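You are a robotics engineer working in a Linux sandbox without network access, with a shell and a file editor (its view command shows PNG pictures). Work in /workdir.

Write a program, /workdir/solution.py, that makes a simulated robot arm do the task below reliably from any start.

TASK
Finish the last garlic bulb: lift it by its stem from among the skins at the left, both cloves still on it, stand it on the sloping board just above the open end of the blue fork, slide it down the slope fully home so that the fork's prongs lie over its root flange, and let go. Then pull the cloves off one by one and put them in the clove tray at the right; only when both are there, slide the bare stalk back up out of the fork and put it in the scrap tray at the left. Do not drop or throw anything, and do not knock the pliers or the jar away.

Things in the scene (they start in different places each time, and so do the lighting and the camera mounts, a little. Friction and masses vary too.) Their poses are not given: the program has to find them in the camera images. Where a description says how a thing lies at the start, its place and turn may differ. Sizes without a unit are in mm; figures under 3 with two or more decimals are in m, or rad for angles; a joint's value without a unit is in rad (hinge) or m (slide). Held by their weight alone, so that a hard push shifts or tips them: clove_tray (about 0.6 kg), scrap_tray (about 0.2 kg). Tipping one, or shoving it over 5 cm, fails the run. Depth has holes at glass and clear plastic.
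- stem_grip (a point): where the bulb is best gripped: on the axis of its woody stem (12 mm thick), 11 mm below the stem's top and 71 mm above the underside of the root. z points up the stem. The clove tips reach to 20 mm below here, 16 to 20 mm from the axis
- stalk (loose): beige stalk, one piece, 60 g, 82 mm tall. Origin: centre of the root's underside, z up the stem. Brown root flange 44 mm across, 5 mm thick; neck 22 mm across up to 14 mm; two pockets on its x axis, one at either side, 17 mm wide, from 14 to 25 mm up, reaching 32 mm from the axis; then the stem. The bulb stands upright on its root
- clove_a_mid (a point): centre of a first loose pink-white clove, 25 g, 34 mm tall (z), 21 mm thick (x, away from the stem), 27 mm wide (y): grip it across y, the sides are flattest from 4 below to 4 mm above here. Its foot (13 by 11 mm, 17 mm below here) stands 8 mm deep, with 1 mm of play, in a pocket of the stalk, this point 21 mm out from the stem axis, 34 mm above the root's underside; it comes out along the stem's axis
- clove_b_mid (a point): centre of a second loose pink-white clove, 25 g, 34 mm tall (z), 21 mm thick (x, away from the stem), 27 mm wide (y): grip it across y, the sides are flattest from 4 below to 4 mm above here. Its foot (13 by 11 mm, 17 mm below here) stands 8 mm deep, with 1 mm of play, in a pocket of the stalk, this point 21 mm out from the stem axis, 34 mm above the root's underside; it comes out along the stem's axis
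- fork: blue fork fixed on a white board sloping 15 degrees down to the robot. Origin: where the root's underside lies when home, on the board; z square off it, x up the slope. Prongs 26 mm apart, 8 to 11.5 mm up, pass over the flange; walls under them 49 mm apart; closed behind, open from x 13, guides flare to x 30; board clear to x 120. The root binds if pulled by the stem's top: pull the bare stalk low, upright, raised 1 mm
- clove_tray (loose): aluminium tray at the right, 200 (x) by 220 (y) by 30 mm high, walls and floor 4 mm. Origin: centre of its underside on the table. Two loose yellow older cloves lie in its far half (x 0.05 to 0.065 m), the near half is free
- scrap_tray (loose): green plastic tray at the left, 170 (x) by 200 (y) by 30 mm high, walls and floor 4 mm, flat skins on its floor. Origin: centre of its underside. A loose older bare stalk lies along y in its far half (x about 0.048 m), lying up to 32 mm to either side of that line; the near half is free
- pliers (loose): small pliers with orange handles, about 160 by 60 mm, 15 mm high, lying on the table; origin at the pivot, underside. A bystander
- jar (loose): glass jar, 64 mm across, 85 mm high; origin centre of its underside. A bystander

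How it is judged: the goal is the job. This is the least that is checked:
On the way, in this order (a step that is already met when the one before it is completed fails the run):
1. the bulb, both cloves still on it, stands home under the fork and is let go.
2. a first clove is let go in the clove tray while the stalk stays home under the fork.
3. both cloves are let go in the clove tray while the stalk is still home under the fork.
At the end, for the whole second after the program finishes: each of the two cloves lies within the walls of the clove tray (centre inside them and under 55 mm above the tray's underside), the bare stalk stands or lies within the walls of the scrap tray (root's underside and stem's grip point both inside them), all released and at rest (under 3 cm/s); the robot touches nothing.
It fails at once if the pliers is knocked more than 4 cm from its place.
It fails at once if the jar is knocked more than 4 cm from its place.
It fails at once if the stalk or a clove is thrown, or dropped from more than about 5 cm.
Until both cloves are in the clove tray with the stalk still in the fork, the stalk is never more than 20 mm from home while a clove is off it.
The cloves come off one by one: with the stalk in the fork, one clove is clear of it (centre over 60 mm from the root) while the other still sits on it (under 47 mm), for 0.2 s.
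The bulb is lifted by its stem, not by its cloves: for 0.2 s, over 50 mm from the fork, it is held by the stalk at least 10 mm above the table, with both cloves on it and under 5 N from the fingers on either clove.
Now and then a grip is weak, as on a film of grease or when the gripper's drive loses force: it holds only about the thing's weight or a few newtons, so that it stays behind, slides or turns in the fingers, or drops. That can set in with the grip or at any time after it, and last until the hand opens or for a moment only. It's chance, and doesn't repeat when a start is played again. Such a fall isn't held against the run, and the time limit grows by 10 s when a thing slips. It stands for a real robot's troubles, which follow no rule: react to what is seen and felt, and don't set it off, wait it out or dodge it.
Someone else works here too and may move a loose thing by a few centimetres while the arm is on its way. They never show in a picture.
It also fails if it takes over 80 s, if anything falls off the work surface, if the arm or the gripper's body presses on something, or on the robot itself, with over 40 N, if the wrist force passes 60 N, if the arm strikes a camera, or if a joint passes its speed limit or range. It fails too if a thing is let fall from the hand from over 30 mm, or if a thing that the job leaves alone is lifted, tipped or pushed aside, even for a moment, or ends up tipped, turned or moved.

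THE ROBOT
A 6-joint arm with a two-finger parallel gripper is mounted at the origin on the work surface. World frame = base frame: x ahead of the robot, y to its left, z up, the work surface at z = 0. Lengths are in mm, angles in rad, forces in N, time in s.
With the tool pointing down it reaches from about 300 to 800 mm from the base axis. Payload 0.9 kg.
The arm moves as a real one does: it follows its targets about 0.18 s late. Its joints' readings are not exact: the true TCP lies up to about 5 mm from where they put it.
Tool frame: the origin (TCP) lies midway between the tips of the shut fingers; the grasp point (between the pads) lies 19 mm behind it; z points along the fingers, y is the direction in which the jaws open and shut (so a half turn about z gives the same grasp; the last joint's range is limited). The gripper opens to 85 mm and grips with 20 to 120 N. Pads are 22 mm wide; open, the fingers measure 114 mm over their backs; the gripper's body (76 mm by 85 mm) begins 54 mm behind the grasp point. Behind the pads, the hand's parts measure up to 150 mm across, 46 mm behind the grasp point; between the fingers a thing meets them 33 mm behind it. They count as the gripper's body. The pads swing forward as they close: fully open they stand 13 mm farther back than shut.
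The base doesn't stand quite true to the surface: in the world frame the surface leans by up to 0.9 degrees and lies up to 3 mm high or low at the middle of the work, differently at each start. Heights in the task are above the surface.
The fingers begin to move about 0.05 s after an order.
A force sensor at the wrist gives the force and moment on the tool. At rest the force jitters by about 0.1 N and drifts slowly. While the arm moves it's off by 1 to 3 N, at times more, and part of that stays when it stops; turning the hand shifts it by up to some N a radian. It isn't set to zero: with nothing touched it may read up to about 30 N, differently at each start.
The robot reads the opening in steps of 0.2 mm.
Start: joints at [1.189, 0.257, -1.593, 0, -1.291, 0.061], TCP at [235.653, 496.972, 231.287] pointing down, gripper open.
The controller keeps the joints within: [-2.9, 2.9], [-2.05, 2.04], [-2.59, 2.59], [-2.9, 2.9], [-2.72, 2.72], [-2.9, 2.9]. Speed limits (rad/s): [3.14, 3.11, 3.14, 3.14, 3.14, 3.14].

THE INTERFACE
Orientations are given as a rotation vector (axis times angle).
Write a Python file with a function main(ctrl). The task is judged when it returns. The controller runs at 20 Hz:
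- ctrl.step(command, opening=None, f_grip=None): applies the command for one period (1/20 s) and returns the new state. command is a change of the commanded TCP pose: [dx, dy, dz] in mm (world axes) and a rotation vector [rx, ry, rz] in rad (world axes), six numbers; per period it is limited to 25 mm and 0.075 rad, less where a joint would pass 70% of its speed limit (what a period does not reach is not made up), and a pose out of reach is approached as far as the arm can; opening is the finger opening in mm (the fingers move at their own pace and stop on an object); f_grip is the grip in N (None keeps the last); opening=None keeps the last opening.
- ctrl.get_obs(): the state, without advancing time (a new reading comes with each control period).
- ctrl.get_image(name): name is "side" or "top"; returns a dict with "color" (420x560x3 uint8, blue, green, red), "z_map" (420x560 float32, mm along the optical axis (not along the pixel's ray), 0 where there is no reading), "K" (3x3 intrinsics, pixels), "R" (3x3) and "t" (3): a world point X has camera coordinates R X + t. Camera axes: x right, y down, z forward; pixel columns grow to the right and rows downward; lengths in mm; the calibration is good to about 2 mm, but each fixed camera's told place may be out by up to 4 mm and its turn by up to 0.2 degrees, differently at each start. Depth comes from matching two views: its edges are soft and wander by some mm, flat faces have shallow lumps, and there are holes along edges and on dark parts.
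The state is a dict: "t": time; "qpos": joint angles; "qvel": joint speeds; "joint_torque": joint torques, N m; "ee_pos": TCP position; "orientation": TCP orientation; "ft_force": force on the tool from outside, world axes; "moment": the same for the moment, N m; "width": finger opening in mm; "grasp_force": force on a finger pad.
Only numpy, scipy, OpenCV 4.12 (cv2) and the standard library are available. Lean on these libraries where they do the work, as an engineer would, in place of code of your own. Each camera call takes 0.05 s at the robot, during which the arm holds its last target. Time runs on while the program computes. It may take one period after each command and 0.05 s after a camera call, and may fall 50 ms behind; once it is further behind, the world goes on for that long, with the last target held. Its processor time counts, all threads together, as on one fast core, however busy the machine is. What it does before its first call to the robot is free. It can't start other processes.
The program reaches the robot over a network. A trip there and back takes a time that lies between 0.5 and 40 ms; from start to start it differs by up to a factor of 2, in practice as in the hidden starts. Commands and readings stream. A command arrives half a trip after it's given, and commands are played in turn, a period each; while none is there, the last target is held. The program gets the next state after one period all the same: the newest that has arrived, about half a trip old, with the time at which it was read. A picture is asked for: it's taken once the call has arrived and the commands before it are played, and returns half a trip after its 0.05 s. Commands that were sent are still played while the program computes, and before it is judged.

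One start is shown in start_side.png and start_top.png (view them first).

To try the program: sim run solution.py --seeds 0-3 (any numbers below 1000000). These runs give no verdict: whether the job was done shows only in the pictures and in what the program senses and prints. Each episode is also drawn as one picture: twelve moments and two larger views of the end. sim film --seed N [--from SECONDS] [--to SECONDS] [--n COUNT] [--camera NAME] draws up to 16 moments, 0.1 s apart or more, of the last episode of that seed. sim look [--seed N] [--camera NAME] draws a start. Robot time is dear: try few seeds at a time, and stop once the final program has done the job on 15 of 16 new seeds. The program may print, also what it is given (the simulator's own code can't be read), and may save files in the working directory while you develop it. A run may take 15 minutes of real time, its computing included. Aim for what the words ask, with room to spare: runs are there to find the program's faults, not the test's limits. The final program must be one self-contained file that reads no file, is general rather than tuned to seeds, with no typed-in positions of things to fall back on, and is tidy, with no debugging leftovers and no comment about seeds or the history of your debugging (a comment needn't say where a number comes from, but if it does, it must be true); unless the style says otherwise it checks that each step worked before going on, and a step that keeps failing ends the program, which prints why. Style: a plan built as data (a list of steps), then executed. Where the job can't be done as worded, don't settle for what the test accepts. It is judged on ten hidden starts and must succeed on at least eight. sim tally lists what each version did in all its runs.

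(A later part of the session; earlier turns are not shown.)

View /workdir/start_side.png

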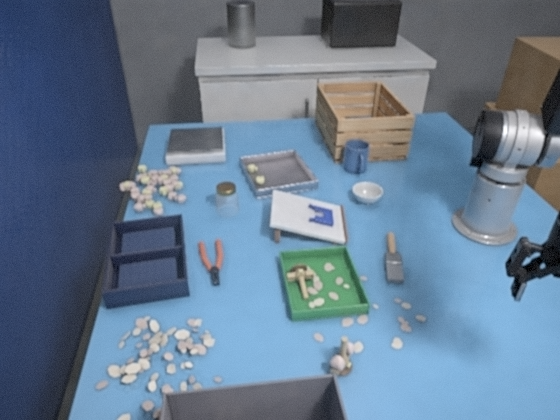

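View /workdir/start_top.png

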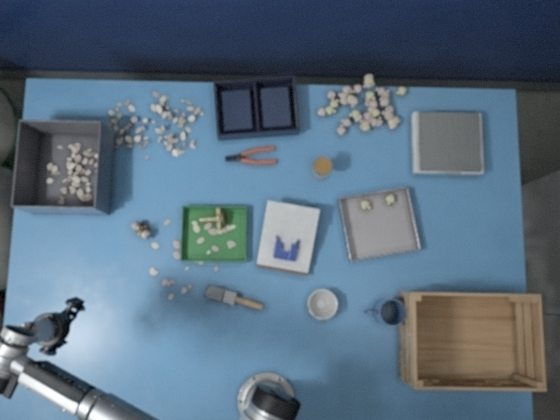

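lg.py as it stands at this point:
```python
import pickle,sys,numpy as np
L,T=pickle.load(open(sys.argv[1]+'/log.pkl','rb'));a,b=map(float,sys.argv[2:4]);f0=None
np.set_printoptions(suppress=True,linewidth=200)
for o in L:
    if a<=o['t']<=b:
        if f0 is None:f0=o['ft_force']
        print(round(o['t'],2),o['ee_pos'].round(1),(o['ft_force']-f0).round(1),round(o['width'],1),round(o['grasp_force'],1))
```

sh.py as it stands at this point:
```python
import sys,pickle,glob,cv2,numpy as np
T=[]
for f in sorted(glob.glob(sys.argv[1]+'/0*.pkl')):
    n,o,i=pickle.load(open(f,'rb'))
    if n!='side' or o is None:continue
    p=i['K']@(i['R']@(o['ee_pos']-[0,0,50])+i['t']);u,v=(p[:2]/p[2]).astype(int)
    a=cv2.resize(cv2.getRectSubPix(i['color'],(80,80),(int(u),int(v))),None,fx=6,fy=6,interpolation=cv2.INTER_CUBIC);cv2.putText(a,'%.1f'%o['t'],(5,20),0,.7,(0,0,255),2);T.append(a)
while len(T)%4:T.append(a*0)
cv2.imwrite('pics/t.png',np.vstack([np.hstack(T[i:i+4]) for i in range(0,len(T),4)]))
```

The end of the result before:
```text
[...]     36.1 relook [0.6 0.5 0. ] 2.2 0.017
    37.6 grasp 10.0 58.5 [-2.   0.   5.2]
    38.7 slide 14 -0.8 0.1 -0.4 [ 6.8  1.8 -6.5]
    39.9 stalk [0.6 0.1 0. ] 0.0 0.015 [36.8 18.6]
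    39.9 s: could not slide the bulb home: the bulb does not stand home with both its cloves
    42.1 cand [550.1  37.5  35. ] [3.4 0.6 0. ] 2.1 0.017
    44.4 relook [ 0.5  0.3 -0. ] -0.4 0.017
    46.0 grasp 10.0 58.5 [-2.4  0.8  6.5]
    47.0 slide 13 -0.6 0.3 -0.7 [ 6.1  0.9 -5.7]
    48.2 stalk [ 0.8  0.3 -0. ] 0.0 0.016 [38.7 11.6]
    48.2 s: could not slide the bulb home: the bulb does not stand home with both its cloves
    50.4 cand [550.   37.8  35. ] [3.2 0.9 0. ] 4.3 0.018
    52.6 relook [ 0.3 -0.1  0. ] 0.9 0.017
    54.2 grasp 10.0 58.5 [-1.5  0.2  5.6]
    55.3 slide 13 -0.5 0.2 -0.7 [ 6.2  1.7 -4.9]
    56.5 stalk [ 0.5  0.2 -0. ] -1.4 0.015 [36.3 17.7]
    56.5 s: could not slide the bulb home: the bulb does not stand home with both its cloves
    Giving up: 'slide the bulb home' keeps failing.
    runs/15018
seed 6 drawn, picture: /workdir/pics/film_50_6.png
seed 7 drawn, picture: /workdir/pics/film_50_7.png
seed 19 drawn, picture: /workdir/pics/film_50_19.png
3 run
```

```bash
cd /workdir; sim film --seed 7 --from 20.6 --to 23.6 --n 16 --camera side; python3 lg.py runs/15018 20.7 22.9; python3 sh.py runs/15018;python3 -c "
import cv2;a=cv2.imread('pics/t.png');cv2.imwrite('pics/t.png',a[480:1440])"
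```

View /workdir/pics/t.png

```text
picture: /workdir/pics/part_0_7.png
20.7 [584.2  38.2 131.5] [0. 0. 0.] 11.2 15.6
20.75 [584.2  38.1 130.9] [0.2 0.2 0.2] 11.2 15.5
20.8 [584.3  37.9 130.6] [0.5 0.3 0.3] 11.2 15.5
20.85 [584.3  37.8 130.3] [0.3 0.3 0.2] 11.2 16.7
20.9 [584.3  37.6 130.1] [0.2 0.4 0.1] 11.0 17.8
21.02 [584.4  37.4 129.9] [ 0.2  0.4 -0.1] 11.0 17.8
21.07 [584.4  37.3 129.8] [0.1 0.  0.1] 11.0 17.8
21.12 [584.7  37.3 129.5] [0.  0.2 0.2] 11.0 17.8
21.17 [585.   37.3 128.7] [0.2 0.1 0.4] 11.0 17.8
21.22 [585.3  37.3 127.6] [0.5 0.  0.5] 11.0 17.8
21.27 [585.5  37.3 126. ] [ 0.3  0.1 -0.2] 11.0 17.8
21.32 [585.6  37.3 124.3] [ 0.2  0.1 -0.1] 11.0 17.8
21.37 [585.8  37.3 122.6] [ 0.6  0.3 -0.1] 11.0 17.8
21.42 [586.1  37.3 120.9] [0.2 0.2 0.2] 11.0 17.8
21.47 [586.5  37.4 119.3] [-0.1  0.3  0.1] 11.0 17.8
21.52 [586.9  37.4 117.8] [ 0.2  0.3 -0. ] 11.0 17.8
21.57 [587.3  37.4 116.3] [ 0.2  0.3 -0.4] 11.0 17.8
21.62 [587.7  37.5 114.7] [ 0.2 -0.1 -0.7] 11.0 17.8
21.67 [588.1  37.5 113.2] [ 0.8  0.2 -0.1] 11.0 17.8
21.72 [588.3  37.5 111.9] [ 0.3 -0.2 -0.3] 11.0 17.8
21.77 [588.6  37.6 111. ] [-0.4 -0.   2.5] 11.0 18.3
21.82 [588.8  37.6 110.4] [-0.5 -0.2  2.6] 11.0 18.7
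21.87 [589.   37.6 110. ] [-0.5 -0.   2.9] 11.0 19.0
21.92 [589.1  37.6 109.6] [-0.3  0.1  2.1] 11.0 19.2
21.97 [589.1  37.6 109.6] [-0.4 -0.1  2.1] 11.0 19.2
22.02 [589.   37.6 109.6] [0.3 0.3 1.4] 11.0 19.1
22.07 [588.4  37.5 109.7] [ 0.3 -0.1 -0.3] 11.0 19.5
22.12 [588.1  37.5 110.3] [ 0.6 -0.2  1. ] 14.7 0.0
22.17 [588.   37.5 111. ] [0.2 0.1 1. ] 21.8 0.0
22.22 [588.   37.5 111.7] [0.1 0.5 1.3] 29.4 0.0
22.27 [588.   37.5 112.2] [0.1 0.  0.9] 36.9 0.0
22.32 [587.9  37.4 112.6] [0.3 0.2 1.2] 43.2 0.0
22.37 [587.9  37.4 112.9] [ 0.3 -0.1  1.2] 44.1 0.0
22.42 [587.9  37.4 113.1] [0.5 0.1 1.1] 44.1 0.0
22.47 [587.9  37.4 113.2] [0.3 0.2 1. ] 44.1 0.0
22.52 [587.9  37.4 113.3] [0.3 0.2 1.1] 44.1 0.0
22.57 [587.9  37.4 113.3] [0.2 0.2 1.1] 44.1 0.0
22.62 [587.9  37.4 113.4] [0.4 0.1 1.1] 44.1 0.0
22.67 [587.9  37.4 113.4] [0.4 0.2 1. ] 44.1 0.0
22.72 [587.8  37.4 113.5] [0.4 0.1 0.9] 44.1 0.0
22.77 [587.5  37.4 113.9] [0.8 0.3 0.5] 44.1 0.0
22.82 [586.7  37.3 115.4] [0.5 0.5 0.5] 44.1 0.0
22.87 [585.4  37.1 118.8] [0.5 1.  0.6] 44.1 0.0
```

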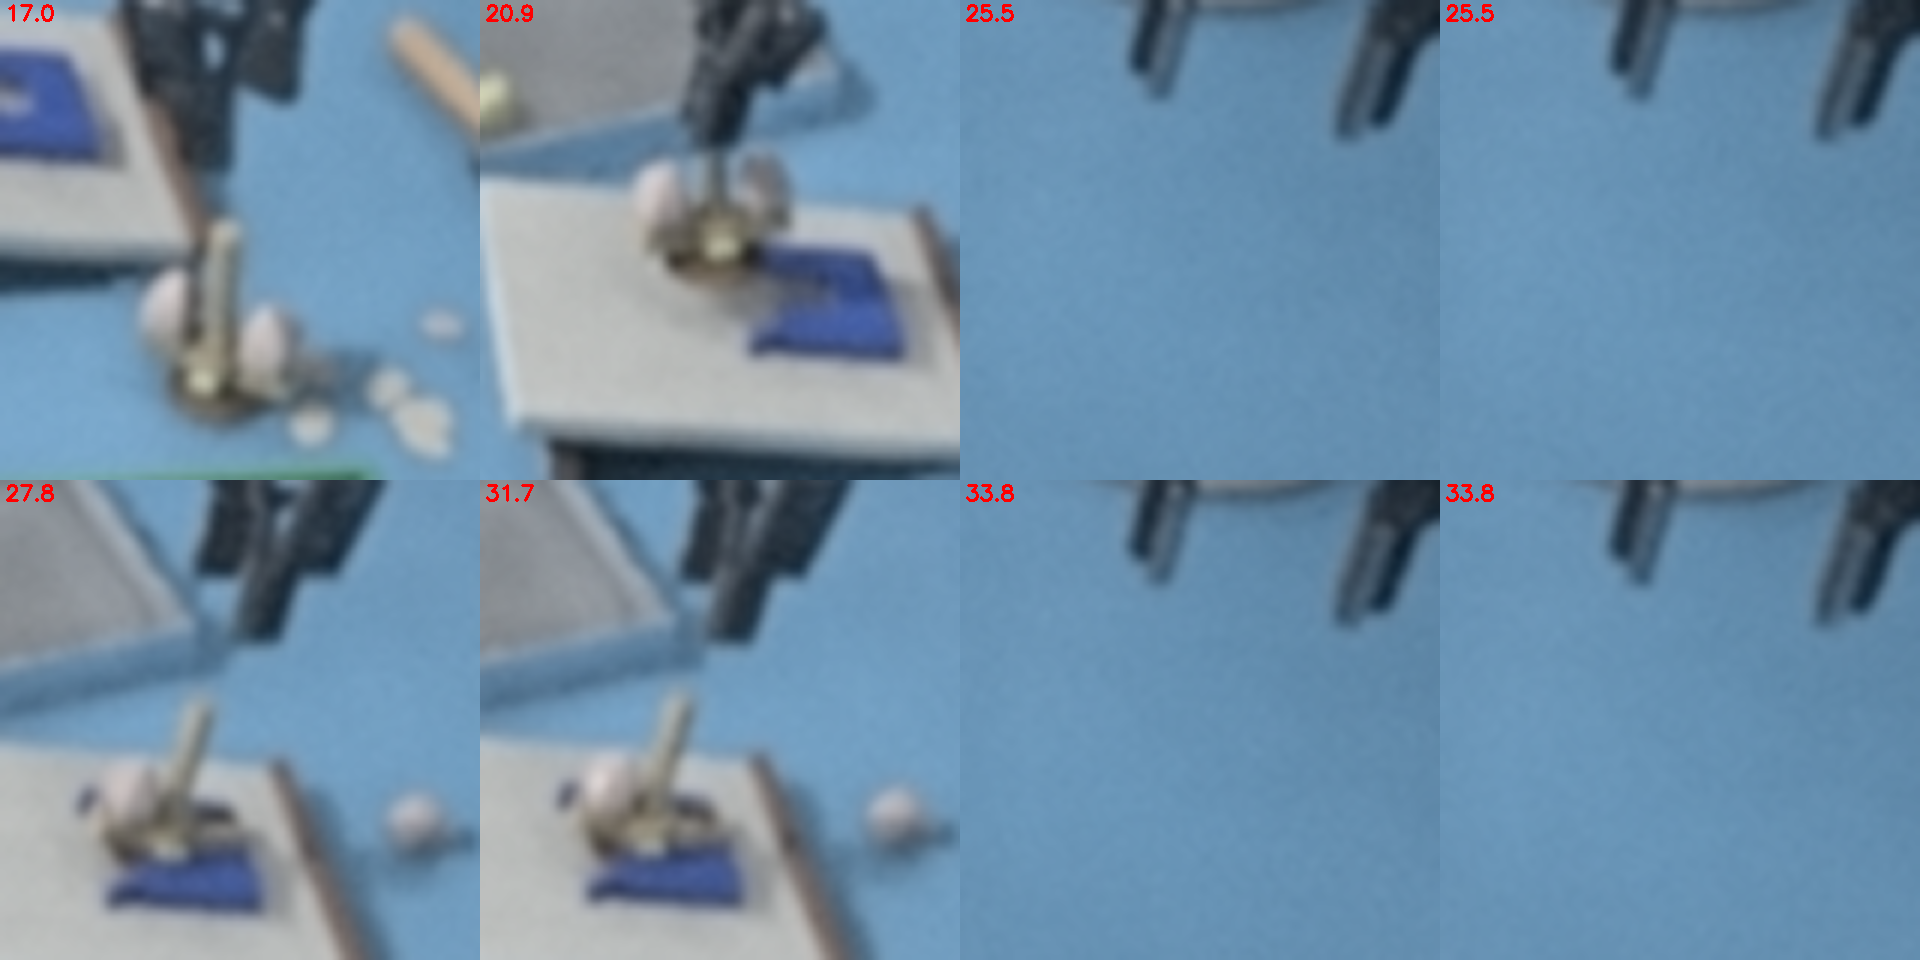

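```bash
cd /workdir; sim film --seed 7 --from 22.0 --to 22.9 --n 9 --camera side; python3 lg.py runs/15018 18.5 20.8 | awk 'NR%2'
```

View /workdir/pics/part_0_7.png

```text
picture: /workdir/pics/part_1_7.png
18.5 [482.9 179.2  56.6] [0. 0. 0.] 10.0 58.5
18.6 [482.9 179.2  56.6] [0.  0.1 0. ] 10.0 58.5
18.7 [482.8 179.1  56.5] [-0.  -1.  -7.5] 10.2 46.8
18.8 [482.1 178.8  56.5] [ 0.9 -0.4 -9.6] 11.2 18.6
18.9 [479.5 177.7  60. ] [-0.4 -0.9 -9.7] 11.2 18.3
19.0 [479.8 177.9  68.8] [ 0.7 -1.  -9.7] 11.2 18.3
19.1 [481.4 178.6  78.6] [ 1.8 -1.1 -9. ] 11.2 18.3
19.2 [482.  178.9  85. ] [ 0.9 -0.7 -9.3] 11.2 18.3
19.3 [481.6 178.7  89.2] [  0.7  -0.9 -10. ] 11.2 18.2
19.4 [481.3 178.6  98.3] [  0.2  -1.5 -10.3] 11.2 18.2
19.5 [482.3 179.1 112.2] [-0.6 -0.5 -9.8] 11.2 18.2
19.6 [486.1 176.2 123.7] [ 0.5  0.  -8.4] 11.2 18.3
19.7 [493.2 165.8 129.1] [ 0.1 -0.3 -9.3] 11.2 18.3
19.8 [506.5 151.  131.7] [-0.2 -0.5 -8.8] 11.2 18.3
19.9 [520.4 131.6 131.9] [ 0.7  0.3 -8.6] 11.2 18.3
20.0 [535.6 110.4 131.9] [ 0.4 -0.4 -9. ] 11.2 18.3
20.1 [550.9  88.8 132.1] [-0.5  0.4 -8.8] 11.2 18.2
20.2 [565.   68.7 133.6] [ 1.1  0.5 -8.5] 11.2 18.0
20.3 [575.4  53.  134.8] [ 0.2 -1.  -7.9] 11.2 17.9
20.4 [580.8  43.  134.3] [ 0.8 -0.6 -9.3] 11.2 17.8
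20.5 [583.   39.2 133.8] [ 0.4 -1.  -9. ] 11.2 17.2
20.6 [584.   38.5 132.8] [ 0.7 -0.7 -8.7] 11.2 16.2
20.7 [584.2  38.2 131.5] [ 0.3 -0.7 -9. ] 11.2 15.6
20.8 [584.3  37.9 130.6] [ 0.8 -0.4 -8.7] 11.2 15.5
```

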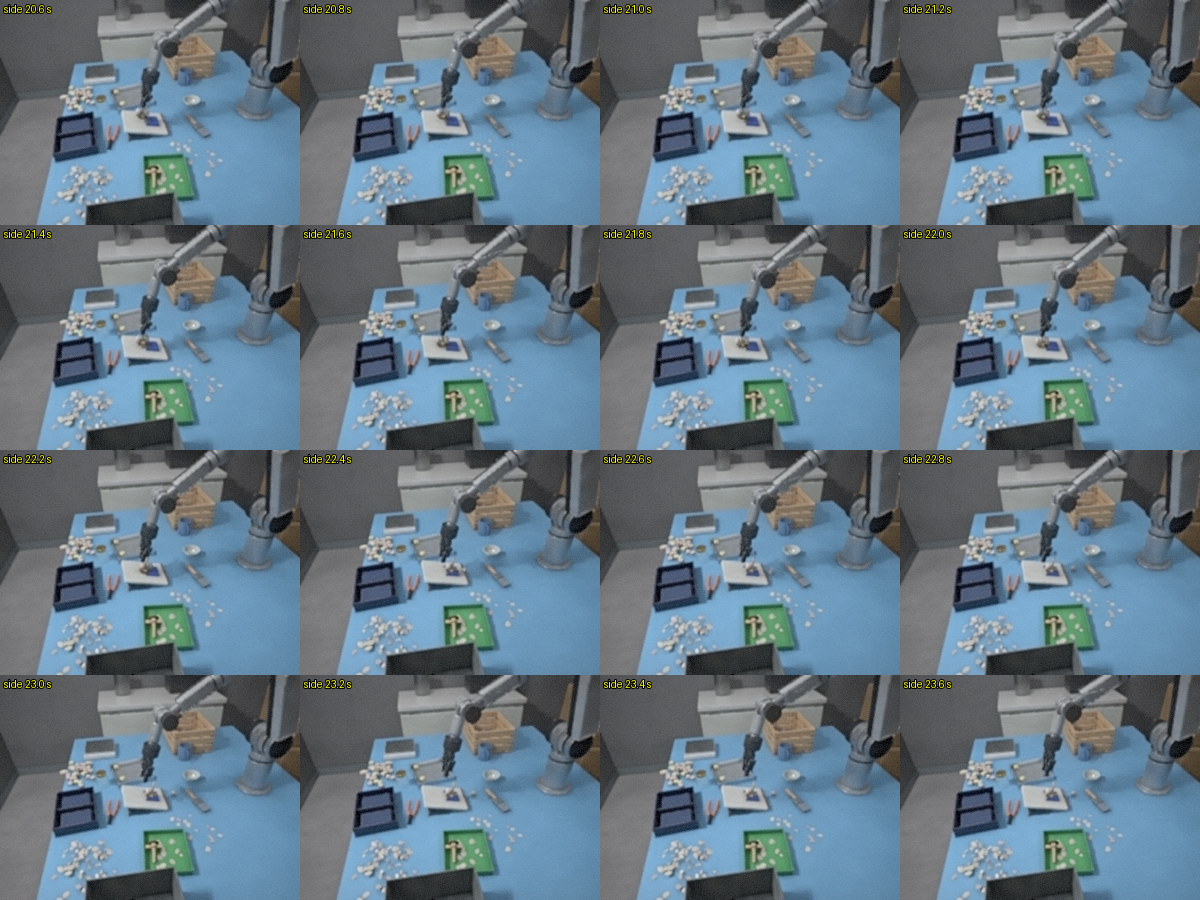

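```bash
cd /workdir; cat > wk.py <<'E'
import pickle,glob,numpy as np,sys
for f in sorted(glob.glob('runs/*/log.pkl')):
    L=pickle.load(open(f,'rb'))[0];seg=[]
    for o in L+[None]:
        if o and o['grasp_force']>0.8 and o['width']>2:seg.append(o)
        elif seg:
            g=np.array([s['grasp_force'] for s in seg])
            if len(g)>6 and (g[3:-2].min()<.8*np.median(g[2:5]) or g.max()<24 or len(g)<25):print(f,round(seg[0]['t'],1),len(g),' '.join('%.1f/%d'%(s['width'],s['grasp_force']) for s in seg[::max(2,len(g)//20)]))
            seg=[]
E
python3 wk.py
```

```text
runs/11850/log.pkl 19.2 13 10.0/58 9.8/58 9.8/58 11.6/8 11.6/7 11.6/5 11.0/6
runs/15018/log.pkl 18.4 72 10.8/28 10.0/58 11.0/20 11.2/18 11.2/18 11.2/18 11.2/18 11.2/18 11.2/18 11.2/18 11.2/18 11.2/18 11.2/17 11.2/17 11.2/16 11.2/15 11.2/16 11.0/17 11.0/17 11.0/17 11.0/17 11.0/17 11.0/18 11.0/19
runs/1941/log.pkl 44.3 26 11.4/9 10.4/58 10.4/58 11.8/4 11.8/2 11.8/2 11.8/2 11.8/2 11.8/2 11.8/2 11.8/2 11.8/2 11.8/2
runs/23492/log.pkl 27.7 91 25.3/29 25.3/29 25.3/29 25.3/29 25.3/29 25.3/29 25.3/29 25.3/29 25.3/29 25.3/29 25.3/29 25.3/29 25.3/29 26.3/3 26.3/3 26.3/3 26.3/3 26.3/3 26.3/3 26.3/3 26.3/3 26.3/3 26.3/3
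runs/23492/log.pkl 46.5 146 11.6/10 10.4/58 10.4/58 10.4/58 10.4/58 10.4/58 10.4/58 11.8/5 10.4/58 10.4/58 10.4/58 10.4/58 10.4/58 10.4/58 10.4/58 10.4/58 10.4/58 10.4/58 10.4/58 10.4/58 10.4/58
runs/23961/log.pkl 26.9 87 25.5/28 25.5/28 25.5/29 25.5/29 25.5/29 25.5/29 25.5/29 25.5/29 25.5/29 25.5/29 25.5/29 25.5/29 25.5/29 25.1/32 26.1/7 26.1/7 26.1/7 26.1/7 26.1/7 26.1/7 26.1/7 26.1/7
runs/3606/log.pkl 43.0 151 11.6/10 10.4/58 10.4/58 10.4/58 10.8/42 11.0/29 11.0/29 11.0/29 11.0/29 11.0/29 11.0/29 11.0/29 11.0/29 11.0/29 11.0/29 11.0/29 11.0/29 11.0/29 11.0/29 11.0/29 11.0/29 11.0/29
runs/9248/log.pkl 41.5 11 25.3/29 25.3/29 25.5/24 26.3/1 26.3/0 26.3/0
```

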